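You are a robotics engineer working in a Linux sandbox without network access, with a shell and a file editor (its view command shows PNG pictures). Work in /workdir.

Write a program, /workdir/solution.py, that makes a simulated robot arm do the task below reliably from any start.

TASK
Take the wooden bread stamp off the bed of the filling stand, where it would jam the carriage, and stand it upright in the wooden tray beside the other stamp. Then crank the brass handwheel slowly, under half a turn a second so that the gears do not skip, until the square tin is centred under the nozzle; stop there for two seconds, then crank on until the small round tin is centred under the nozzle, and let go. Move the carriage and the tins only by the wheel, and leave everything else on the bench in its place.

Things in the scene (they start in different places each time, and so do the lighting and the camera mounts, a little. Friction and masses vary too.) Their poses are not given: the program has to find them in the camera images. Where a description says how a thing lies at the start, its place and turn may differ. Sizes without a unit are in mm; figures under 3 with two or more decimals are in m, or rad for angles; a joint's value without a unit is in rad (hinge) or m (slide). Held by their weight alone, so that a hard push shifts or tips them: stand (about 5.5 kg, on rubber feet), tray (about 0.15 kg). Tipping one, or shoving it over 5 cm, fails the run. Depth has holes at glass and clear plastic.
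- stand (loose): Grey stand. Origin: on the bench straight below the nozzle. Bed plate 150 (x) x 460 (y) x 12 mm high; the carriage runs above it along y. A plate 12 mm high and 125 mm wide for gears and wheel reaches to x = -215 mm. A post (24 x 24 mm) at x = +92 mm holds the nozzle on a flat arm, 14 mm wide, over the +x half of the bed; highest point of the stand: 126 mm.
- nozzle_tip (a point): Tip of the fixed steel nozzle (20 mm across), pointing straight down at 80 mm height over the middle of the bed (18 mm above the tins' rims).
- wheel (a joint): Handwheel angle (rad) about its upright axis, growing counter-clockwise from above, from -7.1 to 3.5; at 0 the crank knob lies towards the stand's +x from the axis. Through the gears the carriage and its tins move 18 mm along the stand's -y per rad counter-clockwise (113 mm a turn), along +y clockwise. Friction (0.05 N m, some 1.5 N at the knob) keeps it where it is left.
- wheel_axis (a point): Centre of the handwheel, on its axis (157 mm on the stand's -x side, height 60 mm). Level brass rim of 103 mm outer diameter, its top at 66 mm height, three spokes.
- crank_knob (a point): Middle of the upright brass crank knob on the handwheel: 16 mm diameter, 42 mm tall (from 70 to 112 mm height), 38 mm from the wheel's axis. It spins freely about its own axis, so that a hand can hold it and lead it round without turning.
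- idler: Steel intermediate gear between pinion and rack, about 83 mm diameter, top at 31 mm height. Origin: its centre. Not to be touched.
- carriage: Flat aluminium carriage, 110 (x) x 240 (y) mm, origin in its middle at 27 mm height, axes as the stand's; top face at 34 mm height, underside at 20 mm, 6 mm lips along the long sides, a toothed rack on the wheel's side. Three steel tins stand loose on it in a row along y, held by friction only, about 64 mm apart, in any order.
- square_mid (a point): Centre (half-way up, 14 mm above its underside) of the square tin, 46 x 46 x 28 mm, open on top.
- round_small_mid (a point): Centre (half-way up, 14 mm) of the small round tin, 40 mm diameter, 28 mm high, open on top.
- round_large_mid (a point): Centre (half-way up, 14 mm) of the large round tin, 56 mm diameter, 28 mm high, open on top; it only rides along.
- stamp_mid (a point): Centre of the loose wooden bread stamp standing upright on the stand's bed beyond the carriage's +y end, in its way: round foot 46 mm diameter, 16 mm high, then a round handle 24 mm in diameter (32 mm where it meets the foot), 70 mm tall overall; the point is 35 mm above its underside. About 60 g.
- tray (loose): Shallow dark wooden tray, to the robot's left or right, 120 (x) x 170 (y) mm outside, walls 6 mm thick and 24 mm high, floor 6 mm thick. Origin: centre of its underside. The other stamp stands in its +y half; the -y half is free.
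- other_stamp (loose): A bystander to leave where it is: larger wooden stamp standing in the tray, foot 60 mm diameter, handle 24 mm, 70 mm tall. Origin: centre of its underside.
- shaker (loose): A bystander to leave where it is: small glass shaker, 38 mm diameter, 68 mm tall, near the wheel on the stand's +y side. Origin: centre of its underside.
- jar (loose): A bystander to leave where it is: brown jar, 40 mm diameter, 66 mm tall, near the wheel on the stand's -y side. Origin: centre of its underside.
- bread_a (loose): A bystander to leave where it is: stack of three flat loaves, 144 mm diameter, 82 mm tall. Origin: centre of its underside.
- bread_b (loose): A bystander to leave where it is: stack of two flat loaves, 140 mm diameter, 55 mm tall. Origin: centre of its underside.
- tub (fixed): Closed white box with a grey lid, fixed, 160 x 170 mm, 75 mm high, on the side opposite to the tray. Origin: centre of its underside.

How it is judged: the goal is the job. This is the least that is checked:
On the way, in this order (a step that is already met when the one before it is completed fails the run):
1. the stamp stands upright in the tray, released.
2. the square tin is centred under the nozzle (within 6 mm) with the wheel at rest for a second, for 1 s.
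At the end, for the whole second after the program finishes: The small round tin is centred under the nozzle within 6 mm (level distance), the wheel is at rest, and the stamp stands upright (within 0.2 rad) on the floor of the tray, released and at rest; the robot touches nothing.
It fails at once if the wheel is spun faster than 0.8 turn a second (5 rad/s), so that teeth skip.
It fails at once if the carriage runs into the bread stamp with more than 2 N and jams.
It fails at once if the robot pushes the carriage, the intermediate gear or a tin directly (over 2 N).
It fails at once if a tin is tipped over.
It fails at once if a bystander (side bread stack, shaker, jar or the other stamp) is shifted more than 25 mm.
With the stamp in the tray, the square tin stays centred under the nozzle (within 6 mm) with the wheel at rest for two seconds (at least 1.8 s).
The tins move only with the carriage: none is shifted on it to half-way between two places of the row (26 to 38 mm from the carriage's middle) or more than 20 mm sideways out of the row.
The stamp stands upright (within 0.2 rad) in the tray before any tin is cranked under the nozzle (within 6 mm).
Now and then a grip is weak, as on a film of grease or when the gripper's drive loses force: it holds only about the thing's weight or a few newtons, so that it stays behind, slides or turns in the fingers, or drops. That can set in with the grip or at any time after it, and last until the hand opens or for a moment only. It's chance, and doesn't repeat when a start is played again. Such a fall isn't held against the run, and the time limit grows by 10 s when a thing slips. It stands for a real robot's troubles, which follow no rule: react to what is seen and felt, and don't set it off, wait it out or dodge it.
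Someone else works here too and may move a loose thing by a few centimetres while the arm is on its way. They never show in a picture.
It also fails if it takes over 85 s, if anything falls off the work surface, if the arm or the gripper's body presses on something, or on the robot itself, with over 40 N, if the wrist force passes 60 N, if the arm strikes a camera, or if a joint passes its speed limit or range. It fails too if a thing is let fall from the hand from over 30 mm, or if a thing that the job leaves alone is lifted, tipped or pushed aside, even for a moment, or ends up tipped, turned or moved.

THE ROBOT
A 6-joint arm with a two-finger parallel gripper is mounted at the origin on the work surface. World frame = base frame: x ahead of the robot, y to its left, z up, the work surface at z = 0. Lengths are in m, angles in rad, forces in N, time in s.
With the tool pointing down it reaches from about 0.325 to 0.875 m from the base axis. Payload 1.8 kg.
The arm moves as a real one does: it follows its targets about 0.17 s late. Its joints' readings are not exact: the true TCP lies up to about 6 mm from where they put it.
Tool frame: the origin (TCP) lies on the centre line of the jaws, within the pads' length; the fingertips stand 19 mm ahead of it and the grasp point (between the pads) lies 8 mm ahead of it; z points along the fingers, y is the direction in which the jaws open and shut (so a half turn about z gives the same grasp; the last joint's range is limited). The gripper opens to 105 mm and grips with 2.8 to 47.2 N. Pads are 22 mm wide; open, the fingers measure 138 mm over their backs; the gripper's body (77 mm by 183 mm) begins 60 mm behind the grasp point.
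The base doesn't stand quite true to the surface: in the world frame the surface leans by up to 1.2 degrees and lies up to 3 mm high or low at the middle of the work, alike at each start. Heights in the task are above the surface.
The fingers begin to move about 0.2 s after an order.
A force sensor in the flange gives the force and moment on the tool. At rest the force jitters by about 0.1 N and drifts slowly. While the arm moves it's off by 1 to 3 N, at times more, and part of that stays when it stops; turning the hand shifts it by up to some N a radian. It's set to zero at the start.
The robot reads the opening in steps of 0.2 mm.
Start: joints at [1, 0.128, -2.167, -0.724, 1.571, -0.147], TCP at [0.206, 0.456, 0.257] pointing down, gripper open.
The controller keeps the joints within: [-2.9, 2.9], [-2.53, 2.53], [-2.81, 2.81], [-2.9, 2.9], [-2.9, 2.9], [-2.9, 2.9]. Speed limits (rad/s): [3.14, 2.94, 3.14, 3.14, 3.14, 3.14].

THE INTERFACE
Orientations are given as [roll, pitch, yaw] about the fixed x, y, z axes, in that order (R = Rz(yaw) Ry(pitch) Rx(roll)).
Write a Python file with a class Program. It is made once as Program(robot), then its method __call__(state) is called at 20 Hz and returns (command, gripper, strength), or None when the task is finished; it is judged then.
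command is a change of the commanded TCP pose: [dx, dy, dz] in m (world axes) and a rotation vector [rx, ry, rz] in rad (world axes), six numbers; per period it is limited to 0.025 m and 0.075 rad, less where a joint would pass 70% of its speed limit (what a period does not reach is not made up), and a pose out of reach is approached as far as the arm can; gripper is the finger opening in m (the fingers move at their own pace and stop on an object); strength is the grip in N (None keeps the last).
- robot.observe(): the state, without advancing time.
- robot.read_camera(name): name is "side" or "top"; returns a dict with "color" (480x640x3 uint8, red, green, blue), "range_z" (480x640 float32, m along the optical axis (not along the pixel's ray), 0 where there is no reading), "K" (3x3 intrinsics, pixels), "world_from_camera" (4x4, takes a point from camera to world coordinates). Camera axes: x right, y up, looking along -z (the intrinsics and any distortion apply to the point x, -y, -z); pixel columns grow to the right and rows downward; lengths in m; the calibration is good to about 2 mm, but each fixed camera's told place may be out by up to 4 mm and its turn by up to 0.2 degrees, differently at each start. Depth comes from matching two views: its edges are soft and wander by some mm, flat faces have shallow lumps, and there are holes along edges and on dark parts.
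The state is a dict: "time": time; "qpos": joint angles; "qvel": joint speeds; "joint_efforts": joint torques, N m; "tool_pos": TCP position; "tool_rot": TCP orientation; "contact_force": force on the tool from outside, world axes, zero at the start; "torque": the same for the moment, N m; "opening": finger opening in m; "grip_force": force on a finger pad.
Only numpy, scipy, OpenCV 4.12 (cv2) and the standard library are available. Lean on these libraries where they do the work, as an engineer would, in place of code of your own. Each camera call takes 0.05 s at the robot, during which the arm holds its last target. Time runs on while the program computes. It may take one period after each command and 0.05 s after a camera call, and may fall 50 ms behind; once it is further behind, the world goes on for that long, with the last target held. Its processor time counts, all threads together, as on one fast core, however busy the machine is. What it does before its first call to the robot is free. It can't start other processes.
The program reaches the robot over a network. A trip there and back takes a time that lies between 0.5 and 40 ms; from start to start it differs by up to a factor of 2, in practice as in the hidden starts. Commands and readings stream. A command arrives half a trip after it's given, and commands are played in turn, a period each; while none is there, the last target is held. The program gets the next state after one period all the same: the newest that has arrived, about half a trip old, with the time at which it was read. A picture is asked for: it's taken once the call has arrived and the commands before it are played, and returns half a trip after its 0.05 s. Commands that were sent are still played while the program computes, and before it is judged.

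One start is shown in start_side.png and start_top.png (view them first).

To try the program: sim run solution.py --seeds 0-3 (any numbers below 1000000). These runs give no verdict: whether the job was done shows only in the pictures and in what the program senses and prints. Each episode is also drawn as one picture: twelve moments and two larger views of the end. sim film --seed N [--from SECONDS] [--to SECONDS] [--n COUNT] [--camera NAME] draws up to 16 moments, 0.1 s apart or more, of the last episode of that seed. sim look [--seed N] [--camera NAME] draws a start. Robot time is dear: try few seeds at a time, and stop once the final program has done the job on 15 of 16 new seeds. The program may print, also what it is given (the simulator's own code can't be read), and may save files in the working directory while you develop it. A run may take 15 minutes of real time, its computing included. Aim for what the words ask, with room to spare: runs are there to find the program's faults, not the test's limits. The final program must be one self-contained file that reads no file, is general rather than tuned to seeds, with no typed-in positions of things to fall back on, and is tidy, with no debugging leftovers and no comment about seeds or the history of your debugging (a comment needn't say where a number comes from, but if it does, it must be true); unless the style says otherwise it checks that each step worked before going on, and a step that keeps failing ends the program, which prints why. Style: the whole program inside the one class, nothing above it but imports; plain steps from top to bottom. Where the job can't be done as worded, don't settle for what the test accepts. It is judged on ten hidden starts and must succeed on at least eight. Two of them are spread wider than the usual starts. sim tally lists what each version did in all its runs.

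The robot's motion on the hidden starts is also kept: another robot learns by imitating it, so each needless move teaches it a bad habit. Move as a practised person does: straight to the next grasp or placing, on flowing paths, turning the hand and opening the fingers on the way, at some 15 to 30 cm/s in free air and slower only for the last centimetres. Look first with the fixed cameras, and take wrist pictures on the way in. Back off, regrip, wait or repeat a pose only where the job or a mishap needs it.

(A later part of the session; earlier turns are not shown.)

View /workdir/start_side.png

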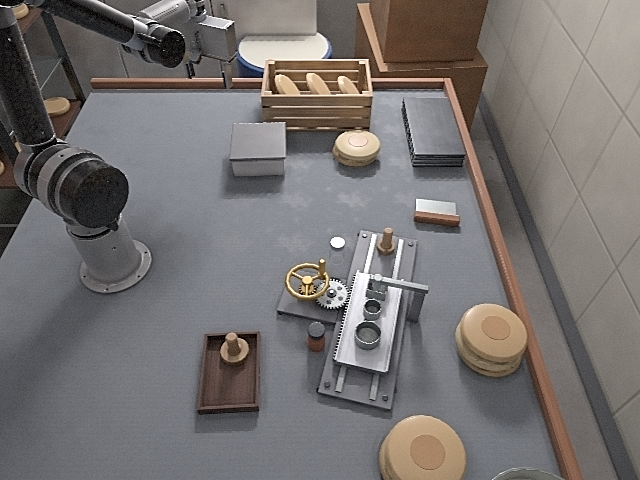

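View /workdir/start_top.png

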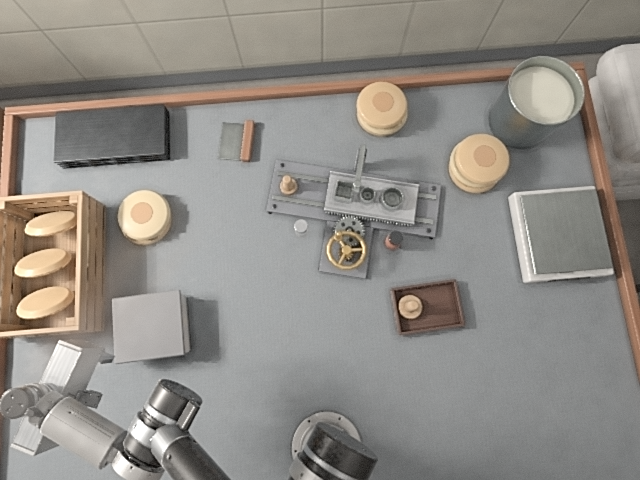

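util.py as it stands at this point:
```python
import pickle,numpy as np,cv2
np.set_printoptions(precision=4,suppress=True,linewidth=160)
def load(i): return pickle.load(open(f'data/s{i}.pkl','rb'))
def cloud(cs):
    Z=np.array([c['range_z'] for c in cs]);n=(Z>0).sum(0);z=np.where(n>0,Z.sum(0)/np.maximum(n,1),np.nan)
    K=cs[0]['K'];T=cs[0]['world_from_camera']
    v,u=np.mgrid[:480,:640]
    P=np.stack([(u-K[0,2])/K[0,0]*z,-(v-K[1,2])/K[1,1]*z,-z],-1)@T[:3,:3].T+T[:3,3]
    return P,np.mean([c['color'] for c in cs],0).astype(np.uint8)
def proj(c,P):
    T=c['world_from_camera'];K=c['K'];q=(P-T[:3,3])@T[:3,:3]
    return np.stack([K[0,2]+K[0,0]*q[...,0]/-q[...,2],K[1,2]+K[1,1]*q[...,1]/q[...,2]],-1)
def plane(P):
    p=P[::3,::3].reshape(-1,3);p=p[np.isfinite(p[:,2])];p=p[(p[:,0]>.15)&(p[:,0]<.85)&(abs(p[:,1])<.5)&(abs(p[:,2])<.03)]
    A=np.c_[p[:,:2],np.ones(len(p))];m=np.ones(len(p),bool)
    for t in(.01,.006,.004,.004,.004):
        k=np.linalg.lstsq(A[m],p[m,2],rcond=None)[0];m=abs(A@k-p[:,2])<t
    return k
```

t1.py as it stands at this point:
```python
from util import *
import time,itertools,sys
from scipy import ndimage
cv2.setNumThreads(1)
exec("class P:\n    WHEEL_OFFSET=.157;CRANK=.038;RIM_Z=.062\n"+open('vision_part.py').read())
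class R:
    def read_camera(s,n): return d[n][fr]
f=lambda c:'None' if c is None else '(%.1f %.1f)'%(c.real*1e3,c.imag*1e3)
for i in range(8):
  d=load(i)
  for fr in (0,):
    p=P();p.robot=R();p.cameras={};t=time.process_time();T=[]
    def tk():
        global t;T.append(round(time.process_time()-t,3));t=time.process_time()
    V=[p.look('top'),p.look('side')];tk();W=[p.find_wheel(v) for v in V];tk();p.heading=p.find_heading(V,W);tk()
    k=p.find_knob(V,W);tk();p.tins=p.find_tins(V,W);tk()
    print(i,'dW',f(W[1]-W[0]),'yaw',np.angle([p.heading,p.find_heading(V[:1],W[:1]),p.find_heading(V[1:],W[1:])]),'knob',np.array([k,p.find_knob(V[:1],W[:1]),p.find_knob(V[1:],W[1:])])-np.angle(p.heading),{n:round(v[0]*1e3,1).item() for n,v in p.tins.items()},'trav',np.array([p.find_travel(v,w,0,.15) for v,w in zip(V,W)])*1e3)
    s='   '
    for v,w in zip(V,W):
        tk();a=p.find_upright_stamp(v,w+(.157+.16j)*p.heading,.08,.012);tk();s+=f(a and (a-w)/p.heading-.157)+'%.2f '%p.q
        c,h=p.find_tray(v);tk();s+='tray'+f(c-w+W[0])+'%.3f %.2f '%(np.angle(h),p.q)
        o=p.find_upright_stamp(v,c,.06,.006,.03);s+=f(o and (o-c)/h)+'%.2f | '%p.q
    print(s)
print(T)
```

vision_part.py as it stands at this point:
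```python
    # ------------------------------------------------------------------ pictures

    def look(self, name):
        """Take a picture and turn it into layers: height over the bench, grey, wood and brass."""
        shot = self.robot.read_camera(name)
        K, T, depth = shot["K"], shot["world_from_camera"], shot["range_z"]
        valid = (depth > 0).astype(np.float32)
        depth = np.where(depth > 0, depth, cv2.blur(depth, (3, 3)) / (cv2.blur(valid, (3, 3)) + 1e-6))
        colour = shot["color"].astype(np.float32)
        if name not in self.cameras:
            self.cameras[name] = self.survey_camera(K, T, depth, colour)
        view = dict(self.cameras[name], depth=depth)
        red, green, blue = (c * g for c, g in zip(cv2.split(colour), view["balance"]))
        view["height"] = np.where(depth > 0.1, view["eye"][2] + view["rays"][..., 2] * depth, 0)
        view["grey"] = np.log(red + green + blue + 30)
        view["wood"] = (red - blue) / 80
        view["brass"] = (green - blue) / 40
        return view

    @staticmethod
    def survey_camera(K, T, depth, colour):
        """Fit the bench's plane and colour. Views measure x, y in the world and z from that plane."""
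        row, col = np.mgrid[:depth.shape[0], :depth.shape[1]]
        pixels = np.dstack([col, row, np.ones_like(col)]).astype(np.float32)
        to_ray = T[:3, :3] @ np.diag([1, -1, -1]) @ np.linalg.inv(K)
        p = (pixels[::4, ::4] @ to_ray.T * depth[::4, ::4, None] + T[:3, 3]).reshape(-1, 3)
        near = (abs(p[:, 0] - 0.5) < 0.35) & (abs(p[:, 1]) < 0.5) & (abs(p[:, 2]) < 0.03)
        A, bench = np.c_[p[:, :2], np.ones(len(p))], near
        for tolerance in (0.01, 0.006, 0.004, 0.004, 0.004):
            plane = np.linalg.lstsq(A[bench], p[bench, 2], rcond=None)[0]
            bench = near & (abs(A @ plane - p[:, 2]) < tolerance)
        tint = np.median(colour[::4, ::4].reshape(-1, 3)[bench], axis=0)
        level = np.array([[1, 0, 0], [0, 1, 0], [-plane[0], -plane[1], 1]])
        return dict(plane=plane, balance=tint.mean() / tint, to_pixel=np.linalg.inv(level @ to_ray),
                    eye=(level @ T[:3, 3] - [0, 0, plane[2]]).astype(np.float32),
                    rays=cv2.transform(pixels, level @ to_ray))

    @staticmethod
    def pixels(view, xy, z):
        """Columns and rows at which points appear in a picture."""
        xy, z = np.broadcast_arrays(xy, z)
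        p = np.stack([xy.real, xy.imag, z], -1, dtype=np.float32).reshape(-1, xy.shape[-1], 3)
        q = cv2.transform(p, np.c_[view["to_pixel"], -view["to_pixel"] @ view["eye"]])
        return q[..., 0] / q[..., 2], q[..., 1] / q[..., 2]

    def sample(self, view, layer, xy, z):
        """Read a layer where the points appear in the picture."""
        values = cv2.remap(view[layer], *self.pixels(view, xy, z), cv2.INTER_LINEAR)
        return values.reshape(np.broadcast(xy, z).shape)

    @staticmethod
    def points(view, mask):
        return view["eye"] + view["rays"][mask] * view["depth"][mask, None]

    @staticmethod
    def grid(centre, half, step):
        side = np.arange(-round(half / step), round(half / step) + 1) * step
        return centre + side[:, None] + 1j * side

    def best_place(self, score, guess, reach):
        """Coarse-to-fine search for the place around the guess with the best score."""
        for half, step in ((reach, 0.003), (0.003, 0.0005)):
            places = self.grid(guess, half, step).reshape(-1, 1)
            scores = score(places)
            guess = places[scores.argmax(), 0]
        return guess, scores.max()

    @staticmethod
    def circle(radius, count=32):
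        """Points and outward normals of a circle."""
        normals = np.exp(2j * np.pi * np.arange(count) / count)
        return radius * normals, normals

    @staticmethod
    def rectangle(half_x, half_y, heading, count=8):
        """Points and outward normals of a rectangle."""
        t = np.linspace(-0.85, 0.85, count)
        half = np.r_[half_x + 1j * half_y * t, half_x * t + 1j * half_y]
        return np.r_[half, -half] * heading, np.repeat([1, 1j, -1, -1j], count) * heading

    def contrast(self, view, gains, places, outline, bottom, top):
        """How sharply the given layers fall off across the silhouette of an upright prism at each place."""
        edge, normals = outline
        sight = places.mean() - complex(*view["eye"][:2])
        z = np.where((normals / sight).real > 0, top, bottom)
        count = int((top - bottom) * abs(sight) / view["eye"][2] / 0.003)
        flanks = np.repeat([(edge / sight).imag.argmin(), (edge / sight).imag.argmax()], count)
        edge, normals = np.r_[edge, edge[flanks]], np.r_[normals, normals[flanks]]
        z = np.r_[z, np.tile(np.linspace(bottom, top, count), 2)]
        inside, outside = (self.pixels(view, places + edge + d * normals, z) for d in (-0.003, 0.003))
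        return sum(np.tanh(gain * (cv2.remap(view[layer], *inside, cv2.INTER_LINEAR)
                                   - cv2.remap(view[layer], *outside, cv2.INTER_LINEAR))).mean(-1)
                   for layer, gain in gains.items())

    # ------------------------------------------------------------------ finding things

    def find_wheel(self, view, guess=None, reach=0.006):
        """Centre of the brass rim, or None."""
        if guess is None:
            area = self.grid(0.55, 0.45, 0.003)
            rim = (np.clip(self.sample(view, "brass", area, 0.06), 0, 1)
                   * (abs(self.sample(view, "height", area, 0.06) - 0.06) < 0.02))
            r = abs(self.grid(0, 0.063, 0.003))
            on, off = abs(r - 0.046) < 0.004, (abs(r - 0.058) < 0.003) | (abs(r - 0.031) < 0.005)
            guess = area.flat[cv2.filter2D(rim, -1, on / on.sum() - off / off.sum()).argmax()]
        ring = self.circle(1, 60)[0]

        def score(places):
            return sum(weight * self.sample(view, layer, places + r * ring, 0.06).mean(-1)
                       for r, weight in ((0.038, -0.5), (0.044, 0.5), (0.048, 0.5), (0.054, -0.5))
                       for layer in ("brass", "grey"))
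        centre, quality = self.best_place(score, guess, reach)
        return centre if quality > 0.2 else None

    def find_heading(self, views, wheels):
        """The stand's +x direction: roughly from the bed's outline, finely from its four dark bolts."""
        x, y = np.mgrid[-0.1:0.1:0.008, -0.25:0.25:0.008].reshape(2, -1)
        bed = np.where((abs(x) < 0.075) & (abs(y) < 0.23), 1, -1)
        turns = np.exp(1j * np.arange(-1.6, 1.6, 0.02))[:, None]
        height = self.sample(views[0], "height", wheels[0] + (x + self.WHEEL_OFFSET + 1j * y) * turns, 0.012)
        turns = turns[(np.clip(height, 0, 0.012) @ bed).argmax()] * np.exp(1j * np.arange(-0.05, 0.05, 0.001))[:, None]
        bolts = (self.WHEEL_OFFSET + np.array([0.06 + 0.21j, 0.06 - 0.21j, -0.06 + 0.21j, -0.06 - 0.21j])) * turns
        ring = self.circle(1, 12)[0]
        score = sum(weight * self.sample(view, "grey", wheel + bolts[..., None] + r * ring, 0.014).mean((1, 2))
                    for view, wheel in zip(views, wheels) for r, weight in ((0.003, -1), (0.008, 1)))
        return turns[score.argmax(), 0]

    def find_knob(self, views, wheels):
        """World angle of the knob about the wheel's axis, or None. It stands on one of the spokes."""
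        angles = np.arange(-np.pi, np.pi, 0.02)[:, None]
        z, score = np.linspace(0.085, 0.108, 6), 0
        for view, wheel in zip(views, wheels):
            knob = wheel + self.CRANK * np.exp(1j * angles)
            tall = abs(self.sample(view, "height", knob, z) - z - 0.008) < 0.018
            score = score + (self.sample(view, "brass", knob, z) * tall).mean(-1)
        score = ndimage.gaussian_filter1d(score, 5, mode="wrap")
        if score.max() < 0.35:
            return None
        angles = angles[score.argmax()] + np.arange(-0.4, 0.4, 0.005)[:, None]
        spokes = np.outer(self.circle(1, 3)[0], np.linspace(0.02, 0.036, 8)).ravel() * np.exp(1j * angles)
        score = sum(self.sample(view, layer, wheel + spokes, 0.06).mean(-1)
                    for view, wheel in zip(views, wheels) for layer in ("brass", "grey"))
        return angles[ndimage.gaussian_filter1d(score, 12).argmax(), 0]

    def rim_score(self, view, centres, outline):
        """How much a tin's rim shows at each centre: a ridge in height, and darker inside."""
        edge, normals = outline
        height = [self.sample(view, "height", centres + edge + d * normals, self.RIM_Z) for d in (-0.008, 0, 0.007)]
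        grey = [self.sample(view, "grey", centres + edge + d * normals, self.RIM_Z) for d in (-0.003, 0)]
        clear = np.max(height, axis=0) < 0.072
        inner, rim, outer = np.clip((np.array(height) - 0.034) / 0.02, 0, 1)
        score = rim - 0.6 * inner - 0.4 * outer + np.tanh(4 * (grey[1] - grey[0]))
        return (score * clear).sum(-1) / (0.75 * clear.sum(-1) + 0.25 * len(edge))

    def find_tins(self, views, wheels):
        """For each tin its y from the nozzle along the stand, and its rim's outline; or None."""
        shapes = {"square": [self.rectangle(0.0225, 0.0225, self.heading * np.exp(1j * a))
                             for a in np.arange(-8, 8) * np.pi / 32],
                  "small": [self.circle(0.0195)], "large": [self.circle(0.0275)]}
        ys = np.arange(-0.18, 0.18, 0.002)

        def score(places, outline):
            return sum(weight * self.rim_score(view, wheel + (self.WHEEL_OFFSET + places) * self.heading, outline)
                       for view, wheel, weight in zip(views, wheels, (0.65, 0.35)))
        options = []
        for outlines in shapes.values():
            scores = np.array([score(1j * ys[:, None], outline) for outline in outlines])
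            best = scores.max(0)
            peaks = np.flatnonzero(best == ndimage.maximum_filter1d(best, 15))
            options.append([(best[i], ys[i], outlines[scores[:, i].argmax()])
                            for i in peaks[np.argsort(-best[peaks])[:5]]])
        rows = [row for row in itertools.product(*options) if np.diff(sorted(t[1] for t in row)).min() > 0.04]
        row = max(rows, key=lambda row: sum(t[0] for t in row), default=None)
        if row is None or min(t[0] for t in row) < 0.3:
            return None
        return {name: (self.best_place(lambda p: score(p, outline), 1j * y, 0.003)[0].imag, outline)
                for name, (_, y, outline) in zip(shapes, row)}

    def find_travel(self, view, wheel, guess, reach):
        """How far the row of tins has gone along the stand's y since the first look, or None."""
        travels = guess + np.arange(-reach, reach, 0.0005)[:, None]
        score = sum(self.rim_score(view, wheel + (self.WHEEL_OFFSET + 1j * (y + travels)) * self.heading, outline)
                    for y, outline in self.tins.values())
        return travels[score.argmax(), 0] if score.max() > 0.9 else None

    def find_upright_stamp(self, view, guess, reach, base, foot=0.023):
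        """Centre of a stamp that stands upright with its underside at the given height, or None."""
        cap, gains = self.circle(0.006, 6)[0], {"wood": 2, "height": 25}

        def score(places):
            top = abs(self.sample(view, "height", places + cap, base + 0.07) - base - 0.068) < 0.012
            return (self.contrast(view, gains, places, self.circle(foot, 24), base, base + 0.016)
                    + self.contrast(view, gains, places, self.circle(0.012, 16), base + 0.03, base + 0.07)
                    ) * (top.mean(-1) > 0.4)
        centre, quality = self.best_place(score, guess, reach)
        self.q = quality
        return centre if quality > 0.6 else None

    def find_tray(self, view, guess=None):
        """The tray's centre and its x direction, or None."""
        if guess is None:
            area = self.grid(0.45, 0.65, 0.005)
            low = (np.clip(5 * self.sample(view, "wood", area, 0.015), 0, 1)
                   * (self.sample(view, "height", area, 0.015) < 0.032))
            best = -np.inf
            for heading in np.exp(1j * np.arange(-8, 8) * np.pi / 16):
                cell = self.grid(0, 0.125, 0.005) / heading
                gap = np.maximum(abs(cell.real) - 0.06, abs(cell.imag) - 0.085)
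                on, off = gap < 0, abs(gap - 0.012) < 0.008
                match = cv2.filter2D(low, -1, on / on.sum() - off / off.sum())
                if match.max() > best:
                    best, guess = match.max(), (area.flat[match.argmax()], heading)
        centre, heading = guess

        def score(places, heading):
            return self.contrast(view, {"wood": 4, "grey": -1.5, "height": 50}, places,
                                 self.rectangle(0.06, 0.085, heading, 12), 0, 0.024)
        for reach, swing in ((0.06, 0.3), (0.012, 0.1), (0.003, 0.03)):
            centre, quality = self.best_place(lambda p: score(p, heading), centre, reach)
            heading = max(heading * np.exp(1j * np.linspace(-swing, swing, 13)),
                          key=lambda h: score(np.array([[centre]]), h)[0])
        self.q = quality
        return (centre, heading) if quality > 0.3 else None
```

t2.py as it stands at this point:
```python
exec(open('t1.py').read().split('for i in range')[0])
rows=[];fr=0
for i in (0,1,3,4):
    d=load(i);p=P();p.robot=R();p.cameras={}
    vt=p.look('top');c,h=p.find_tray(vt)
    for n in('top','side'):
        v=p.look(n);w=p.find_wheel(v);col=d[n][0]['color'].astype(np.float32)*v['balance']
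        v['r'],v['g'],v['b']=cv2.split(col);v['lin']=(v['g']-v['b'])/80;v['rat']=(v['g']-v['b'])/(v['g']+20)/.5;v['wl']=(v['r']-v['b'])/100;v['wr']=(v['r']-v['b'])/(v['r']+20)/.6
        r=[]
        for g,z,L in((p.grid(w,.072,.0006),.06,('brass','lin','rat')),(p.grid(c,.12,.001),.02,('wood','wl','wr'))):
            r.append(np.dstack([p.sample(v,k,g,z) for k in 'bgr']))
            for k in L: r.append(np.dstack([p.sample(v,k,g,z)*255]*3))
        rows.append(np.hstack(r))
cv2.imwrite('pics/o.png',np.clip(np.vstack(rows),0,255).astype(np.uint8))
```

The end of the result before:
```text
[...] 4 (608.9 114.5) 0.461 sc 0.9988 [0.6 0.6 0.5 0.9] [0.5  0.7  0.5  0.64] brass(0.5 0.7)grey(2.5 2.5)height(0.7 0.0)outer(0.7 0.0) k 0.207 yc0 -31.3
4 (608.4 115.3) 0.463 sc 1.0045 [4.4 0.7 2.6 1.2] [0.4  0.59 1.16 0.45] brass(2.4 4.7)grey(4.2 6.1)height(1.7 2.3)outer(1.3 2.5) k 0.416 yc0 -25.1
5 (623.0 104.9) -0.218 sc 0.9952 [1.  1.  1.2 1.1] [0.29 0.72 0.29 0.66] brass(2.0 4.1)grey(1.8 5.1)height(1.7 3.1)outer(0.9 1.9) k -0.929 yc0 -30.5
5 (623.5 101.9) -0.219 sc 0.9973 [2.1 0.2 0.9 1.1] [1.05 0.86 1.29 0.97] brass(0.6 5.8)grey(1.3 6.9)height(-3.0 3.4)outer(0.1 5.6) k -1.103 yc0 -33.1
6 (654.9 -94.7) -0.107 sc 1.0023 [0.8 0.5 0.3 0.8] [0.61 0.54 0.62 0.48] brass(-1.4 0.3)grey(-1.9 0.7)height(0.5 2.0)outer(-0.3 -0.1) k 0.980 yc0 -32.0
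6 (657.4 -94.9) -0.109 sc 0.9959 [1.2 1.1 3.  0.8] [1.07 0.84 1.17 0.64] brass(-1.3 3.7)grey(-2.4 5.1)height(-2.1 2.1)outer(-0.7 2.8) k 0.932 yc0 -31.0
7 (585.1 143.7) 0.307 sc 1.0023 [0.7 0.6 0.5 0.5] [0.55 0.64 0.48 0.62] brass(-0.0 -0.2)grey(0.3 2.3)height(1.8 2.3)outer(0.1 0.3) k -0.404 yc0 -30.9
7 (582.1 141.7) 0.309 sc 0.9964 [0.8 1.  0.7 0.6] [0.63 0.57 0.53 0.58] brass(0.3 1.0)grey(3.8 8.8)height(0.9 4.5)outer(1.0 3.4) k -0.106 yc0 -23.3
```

```bash
cd /workdir; python3 - <<'E'
s=open('vision_part.py').read()
def R(a,b):
    global s
    assert a in s,a
    s=s.replace(a,b)
a=s.index('        def score(places):\n            return sum(weight * self.sample(view, layer, places + r');b=s.index('    def rim_score')
s=s[:a]+'''        def score(places):
            inside, outside = (self.sample(view, "brass", places + r * ring, 0.06) for r in (0.047, 0.056))
            return np.tanh(2 * (inside - outside)).mean(-1)
        centre, quality = self.best_place(score, guess, reach)
        self.q = quality
        return centre if quality > 0.35 else None

    def find_stand(self, view):
        """The wheel's axis and the stand's +x direction, refined on the bed's four dark bolts; or None."""
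        wheel = self.find_wheel(view)
        if wheel is None:
            return None
        x, y = np.mgrid[-0.1:0.1:0.008, -0.25:0.25:0.008].reshape(2, -1)
        bed = np.where((abs(x) < 0.075) & (abs(y) < 0.23), 1, -1)
        headings = np.exp(1j * np.arange(-1.6, 1.6, 0.02))
        height = self.sample(view, "height", wheel + np.outer(headings, x + self.WHEEL_OFFSET + 1j * y), self.BED_Z)
        headings = headings[(np.clip(height, 0, self.BED_Z) @ bed).argmax()] * np.exp(1j * np.arange(-0.04, 0.04, 0.002))
        bolts = self.WHEEL_OFFSET + np.array([0.06 + 0.21j, 0.06 - 0.21j, -0.06 + 0.21j, -0.06 - 0.21j])
        wheels = self.grid(wheel, 0.0025, 0.0005).ravel()
        places = (wheels[:, None, None] + np.outer(headings, bolts))[..., None]
        head, around = (self.sample(view, "grey", places + self.circle(r, 8)[0], 0.014) for r in (0.003, 0.008))
        score = (around - head).mean((2, 3))
        i, j = np.unravel_index(score.argmax(), score.shape)
        return wheels[i], headings[j]

    def find_knob(self, views):
        """World angle of the knob about the wheel's axis, or None. It stands on one of the spokes."""
        angles, z = np.arange(-np.pi, np.pi, 0.02)[:, None], np.linspace(0.085, 0.108, 6)
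        knobs = self.wheel + self.CRANK * np.exp(1j * angles)
        score = sum(np.clip(self.sample(view, "brass", knobs, z), 0, 1)
                    * (abs(self.sample(view, "height", knobs, z) - z - 0.008) < 0.018) for view in views)
        score = ndimage.gaussian_filter1d(score.mean(-1), 5, mode="wrap")
        self.q = score.max()
        if score.max() < 0.3:
            return None
        angles = angles[score.argmax()] + np.arange(-0.4, 0.4, 0.005)[:, None]
        spokes = self.wheel + np.outer(self.circle(1, 3)[0], np.linspace(0.02, 0.036, 8)).ravel() * np.exp(1j * angles)
        score = sum(self.sample(view, layer, spokes, 0.06).mean(-1) for view in views for layer in ("brass", "grey"))
        return angles[ndimage.gaussian_filter1d(score, 12).argmax(), 0]

'''+s[b:]
R('find_tins(self, views, wheels)','find_tins(self, views)')
R('''wheel + (self.WHEEL_OFFSET + places) * self.heading, outline)
                       for view, wheel, weight in zip(views, wheels, (0.65, 0.35)))''','''self.on_stand(places), outline)
                       for view, weight in zip(views, (0.75, 0.25)))''')
R('find_travel(self, view, wheel, guess, reach)','find_travel(self, view, guess, reach)')
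R('wheel + (self.WHEEL_OFFSET + 1j * (y + travels)) * self.heading','self.on_stand(1j * (y + travels))')
R("        return travels[score","        self.q = score.max()\n        return travels[score")
R('    def find_wheel','''    def on_stand(self, place):
        """World position of a place given in the stand's frame."""
        return self.wheel + (self.WHEEL_OFFSET + place) * self.heading

    def find_wheel''')
open('vision_part.py','w').write(s)
E
cat > main_part.py <<'E'
import itertools

import cv2
import numpy as np
from scipy import ndimage
from scipy.spatial.transform import Rotation


class Program:
    PERIOD = 0.05
    WHEEL_OFFSET = 0.157
    CRANK = 0.038
    FEED = 0.018
    RIM_Z = 0.062
    BED_Z = 0.012
    FLOOR_Z = 0.006
    HOLD_Z = 0.052

    def __init__(self, robot):
        cv2.setNumThreads(1)
        self.robot = robot
        self.cameras = {}
        self.plan = np.zeros((0, 6))
        self.opening, self.strength = 0.105, 20.0
        self.steps = self.job()

    def __call__(self, state):
        self.state = state
        return next(self.steps, None)

    def above(self, xy, z):
        return np.array([xy.real, xy.imag, z + self.bench @ [xy.real, xy.imag, 1]])

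    def down(self, jaws):
        return Rotation.from_euler("xyz", [np.pi, 0, np.angle(jaws) + np.pi / 2])

    def profile(self, duration, ramp):
        ramp = np.hanning(round(ramp / self.PERIOD) + 2)[1:-1]
        shares = np.convolve(np.ones(int(duration / self.PERIOD) + 1), ramp)
        return shares / shares.sum()

    def aim(self, position, attitude=None, speed=0.27):
        shift = position - self.position - self.plan[:, :3].sum(0)
        turn = np.zeros(3) if attitude is None else (attitude * self.attitude.inv()).as_rotvec() - self.plan[:, 3:].sum(0)
        shares = self.profile(max(np.linalg.norm(shift) / speed, np.linalg.norm(turn) / 1.0), 0.5)
        self.plan = np.pad(self.plan, ((0, max(0, len(shares) - len(self.plan))), (0, 0)))
        self.plan[:len(shares)] += np.outer(shares, np.r_[shift, turn])

    def tick(self, shift=(0, 0, 0)):
        command = self.plan[:1].sum(0) + np.r_[shift, 0, 0, 0]
        self.plan = self.plan[1:]
        self.position = self.position + command[:3]
        self.attitude = Rotation.from_rotvec(command[3:]) * self.attitude
        return command, self.opening, self.strength

    def move(self, position, attitude=None, speed=0.27, blend=0.45):
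        self.aim(position, attitude, speed)
        while len(self.plan) * self.PERIOD > blend + 1e-6:
            yield self.tick()

    def wait(self, t):
        for _ in range(round(t / self.PERIOD)):
            yield self.tick()

    def job(self):
        self.position = np.array(self.state["tool_pos"])
        self.attitude = Rotation.from_euler("xyz", self.state["tool_rot"])
        top, side = views = self.look("top"), self.look("side")
        wheel, self.heading = self.find_stand(top)
        gap = (self.find_wheel(side, wheel, 0.018) - wheel) / 2
        top["eye"] += [gap.real, gap.imag, 0]
        side["eye"] -= [gap.real, gap.imag, 0]
        self.wheel, self.bench = wheel + gap, (top["plane"] + side["plane"]) / 2
        a0 = self.find_knob(views)
        self.tins = self.find_tins(views)
        print('trav0', self.find_travel(side, 0, .01), {k: v[0] for k, v in self.tins.items()})
        stamp = self.find_upright_stamp(top, self.on_stand(0.16j), 0.08, self.BED_Z)
        tray, th = self.find_tray(top)
        self.opening = 0.07
        yield from self.move(self.above(stamp, 0.16), self.down(self.heading))
        yield from self.move(self.above(stamp, 0.12), speed=.15, blend=.2)
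        s2 = self.find_upright_stamp(self.look("side"), stamp, 0.06, self.BED_Z)
        print('stamp', stamp, s2, self.q)
        stamp = s2 or stamp
        yield from self.move(self.above(stamp, self.BED_Z + self.HOLD_Z), speed=.12, blend=0)
        self.opening = 0
        yield from self.wait(1.0)
        self.look("side")
        spot = tray - 0.036j * th
        yield from self.move(self.above(stamp, 0.2))
        yield from self.move(self.above(spot, 0.2), self.down(th))
        yield from self.move(self.above(spot, 0.12), blend=.2)
        t2 = self.find_tray(self.look("side"), (tray, th)); self.look("top")
        print('tray', tray, t2, self.q)
        spot = t2[0] - 0.036j * t2[1]
        yield from self.move(self.above(spot, 0.07), speed=.12, blend=.3)
        self.aim(self.above(spot, 0.048), speed=.025)
        f0 = self.state["contact_force"][2]
        while len(self.plan) and self.state["contact_force"][2] - f0 < 3:
            yield self.tick()
        self.plan = self.plan[:0]
        self.opening = 0.05
        yield from self.wait(0.6)
        knob = self.wheel + self.CRANK * np.exp(1j * a0)
        yield from self.move(self.above(spot, 0.17))
        yield from self.move(self.above(knob, 0.17), self.down(np.exp(1j * a0)))
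        yield from self.move(self.above(knob, 0.145), blend=0)
        yield from self.wait(0.3)
        self.look("side"); self.look("top")
        yield from self.move(self.above(knob, 0.101), speed=.1, blend=0)
        yield from self.wait(0.3)
        self.opening, self.strength = 0, 10
        yield from self.wait(1.0)
        a = a0
        self.dbg = dict(wheel=self.wheel, a0=a0)
        for name in ("square", "small"):
            turn = a0 + self.tins[name][0] / self.FEED - a
            for share in self.profile(abs(turn) / 1.6, 0.6):
                d = self.CRANK * (np.exp(1j * (a + share * turn)) - np.exp(1j * a))
                a += share * turn
                yield self.tick([d.real, d.imag, 0])
            yield from self.wait(0.4)
            t = self.find_travel(self.look("side"), -self.tins[name][0], .03)
            print(name, t and t + self.tins[name][0], self.q)
            yield from self.wait(2)
        self.opening = 0.045
        yield from self.wait(0.6)
        yield from self.move(self.position + [0, 0, 0.06], blend=0)
E
cat > logger.py <<'E'


import pickle as _pk, time as _tm
_Base = Program
class _Tap:
    def __init__(s, r, o): s.r, s.o = r, o
    def observe(s): return s.r.observe()
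    def read_camera(s, n):
        c = s.r.read_camera(n); s.o._pics.append((len(s.o._log), n, c)); return c
class Program(_Base):
    def __init__(s, robot):
        s._pics, s._log = [], []
        super().__init__(_Tap(robot, s))
    def __call__(s, st):
        try: out = super().__call__(st)
        except Exception:
            import traceback; print(traceback.format_exc()); out = None
        s._log.append(dict(st, cmd=np.array(s.position), op=s.opening, strength=s.strength))
        if out is None or st['time'] > 83:
            f = 'data/r%d.pkl' % _tm.time_ns()
            _pk.dump(dict(log=s._log, pics=s._pics, vars={k: v for k, v in vars(s).items() if k in ('wheel','heading','tins','dbg','bench','offset','angle','zero_angle')}), open(f, 'wb')); print('LOG', f)
            return None
        return out
E
cat > go.sh <<'E'
#!/bin/bash
# usage: go.sh seeds [extra file]
cat main_part.py <(echo) vision_part.py > built.py
[ -f solution.py ] && cp solution.py built.py
cat built.py $2 logger.py > dev.py
sim run dev.py --seeds $1 > out.txt
python3 - <<'P'
import re,os
for l in open('out.txt'):
    m=re.match(r'seed (\d+)',l)
    if m: s=m[1]
    if 'LOG' in l: os.rename(l.split()[-1],f'data/run{s}.pkl')
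    else: print(l,end='')
P
E
chmod +x go.sh; ./go.sh 0-3; ls pics
```

```text
seed 0: ran (27.82 s, 0.13 s of it while the program computed)
  peaks (forces smoothed over 0.04 s; joint_speed as a share of its limit): {'wrist_N': 31.39, 'joint_speed': 0.25}
  printed:
    trav0 -0.0009999999999999922 {'square': np.float64(-0.02799999999999986), 'small': np.float64(-0.11299999999999993), 'large': np.float64(0.0345000000000002)}
    stamp (0.6271814362071751+0.018602187370734255j) (0.6231814362071751+0.020602187370734253j) 1.6138108
    tray (0.347-0.363j) (np.complex128(0.347-0.3605j), np.complex128(0.997433043407839-0.07160533442541872j)) 1.035626
    square -0.0034999999999999754 2.567238145488897
    small 0.001500000000000029 2.70486228219394
seed 1: ran (28.44 s, 0.11 s of it while the program computed)
  peaks (forces smoothed over 0.04 s; joint_speed as a share of its limit): {'wrist_N': 35.28, 'joint_speed': 0.29}
  printed:
    trav0 -0.0014999999999999927 {'square': np.float64(0.031000000000000194), 'small': np.float64(-0.09299999999999992), 'large': np.float64(-0.02949999999999986)}
    stamp (0.5360687280196029+0.11452263387395402j) (0.5315687280196029+0.11202263387395402j) 1.5878099
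    tray (0.382-0.301j) (np.complex128(0.3775-0.3005j), np.complex128(0.9924430435032435+0.12270617507696628j)) 0.85150504
    square 2.7755575615628914e-17 2.683812953274826
    small -0.0024999999999999745 2.5801330013820545
seed 2: ran (28.51 s, 0.12 s of it while the program computed)
  peaks (forces smoothed over 0.04 s; joint_speed as a share of its limit): {'wrist_N': 29.72, 'joint_speed': 0.24}
  printed:
    trav0 8.673617379884035e-18 {'square': np.float64(-0.09799999999999992), 'small': np.float64(-0.03099999999999986), 'large': np.float64(0.032000000000000195)}
    stamp (0.6260374056668089+0.1767774631566495j) (0.6225374056668089+0.1722774631566495j) 1.4768112
    tray (0.476+0.3535j) (np.complex128(0.4755+0.351j), np.complex128(0.9668980706859261+0.25516293011296504j)) 0.95667934
    square None 0.650213360786438
    small None 0.8199081478954909
seed 3: ran (26.46 s, 0.12 s of it while the program computed)
  peaks (forces smoothed over 0.04 s; joint_speed as a share of its limit): {'wrist_N': 43.16, 'joint_speed': 0.37}
  printed:
    trav0 -0.0009999999999999922 {'square': np.float64(0.0350000000000002), 'small': np.float64(-0.03299999999999986), 'large': np.float64(-0.09599999999999992)}
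    stamp (0.6088564683118253+0.09911438293622703j) (0.6048564683118253+0.09361438293622702j) 1.4611809
    tray (0.35+0.278j) (np.complex128(0.3535+0.277j), np.complex128(0.9997652869600545+0.0216649714904073j)) 1.051367
    square 0.003500000000000031 3.3319047032115616
    small 0.011500000000000038 3.2271907257570973
seed 0 drawn, picture: /workdir/pics/film_12_0.png
seed 1 drawn, picture: /workdir/pics/film_12_1.png
seed 2 drawn, picture: /workdir/pics/film_12_2.png
seed 3 drawn, picture: /workdir/pics/film_12_3.png
4 run
alls.png
allt.png
b.png
film_12_0.png
film_12_1.png
film_12_2.png
film_12_3.png
full.png
o.png
z0.png
z1.png
z2.png
z3.png
z4.png
z5.png
z6.png
z7.png
```

View /workdir/pics/film_12_2.png

```bash
cd /workdir; cat > pl.py <<'E'
from util import *
import sys
def run(s):
    d=pickle.load(open(f'data/run{s}.pkl','rb'));L={k:np.array([l[k] for l in d['log']]) for k in d['log'][0]};return d,L
def plot(t,Y,name,W=950,H=190):
    Y=np.array(Y).reshape(len(t),-1);im=np.full((H,W,3),255,np.uint8);lo,hi=Y.min(),Y.max()+1e-9
    X=lambda t:((t-T0)/(T1-T0)*(W-1));T0,T1=t[0],t[-1]
    for s in range(int(T0),int(T1)+1):
        cv2.line(im,(int(X(s)),0),(int(X(s)),H),(225,)*3)
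        if s%2==0: cv2.putText(im,str(s),(int(X(s)),H-3),0,.35,(0,0,0))
    yy=lambda y:(H-12-(y-lo)/(hi-lo)*(H-28));cv2.line(im,(0,int(yy(0))),(W,int(yy(0))),(180,)*3)
    for y,c in zip(Y.T,[(0,0,255),(0,160,0),(255,0,0),(0,0,0)]): cv2.polylines(im,[np.c_[X(t),yy(y)].astype(np.int32)],False,c,1,cv2.LINE_AA)
    cv2.putText(im,'%s %.3f..%.3f'%(name,lo,hi),(5,12),0,.45,(0,0,0));return im
if __name__=='__main__':
    C=[]
    for s in sys.argv[1:]:
        d,L=run(s);t=L['time']
        C.append(np.vstack([plot(t,np.gradient(L['tool_pos'],axis=0)/np.maximum(np.gradient(t),.01)[:,None],s+' vel'),plot(t,L['contact_force'],'F'),plot(t,L['torque'],'M'),plot(t,np.c_[np.minimum(L['opening']*1e3,50),L['grip_force']],'open,grip')]))
    if len(C)%2:C.append(C[0]*0)
    cv2.imwrite('pics/p.png',np.vstack([np.hstack(C[i:i+2]) for i in range(0,len(C),2)]))
E
python3 pl.py 0 1 2 3
cat > v3.py <<'E'
from pl import *
rows=[]
for s in sys.argv[1:]:
    d,L=run(s);r=[];r2=[]
    for k,n,c in d['pics'][2:]:
        if n=='top':continue
        u,v=proj(c,L['tool_pos'][k]).astype(int);P,_=cloud([c])
        hi=cv2.applyColorMap(np.clip(np.nan_to_num(P[...,2])/.3*255+10,0,255).astype(np.uint8),cv2.COLORMAP_TURBO)
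        for im,q in((c['color'][...,::-1].copy(),r),(hi,r2)):q.append(cv2.resize(cv2.getRectSubPix(im,(190,190),(float(u+15),float(v-10))),None,fx=2,fy=2,interpolation=cv2.INTER_CUBIC))
    rows+=[np.hstack(r[:5]),np.hstack(r2[:5])]
cv2.imwrite('pics/o.png',np.vstack(rows))
E
python3 v3.py 0 2
```

View /workdir/pics/p.png

View /workdir/pics/o.png

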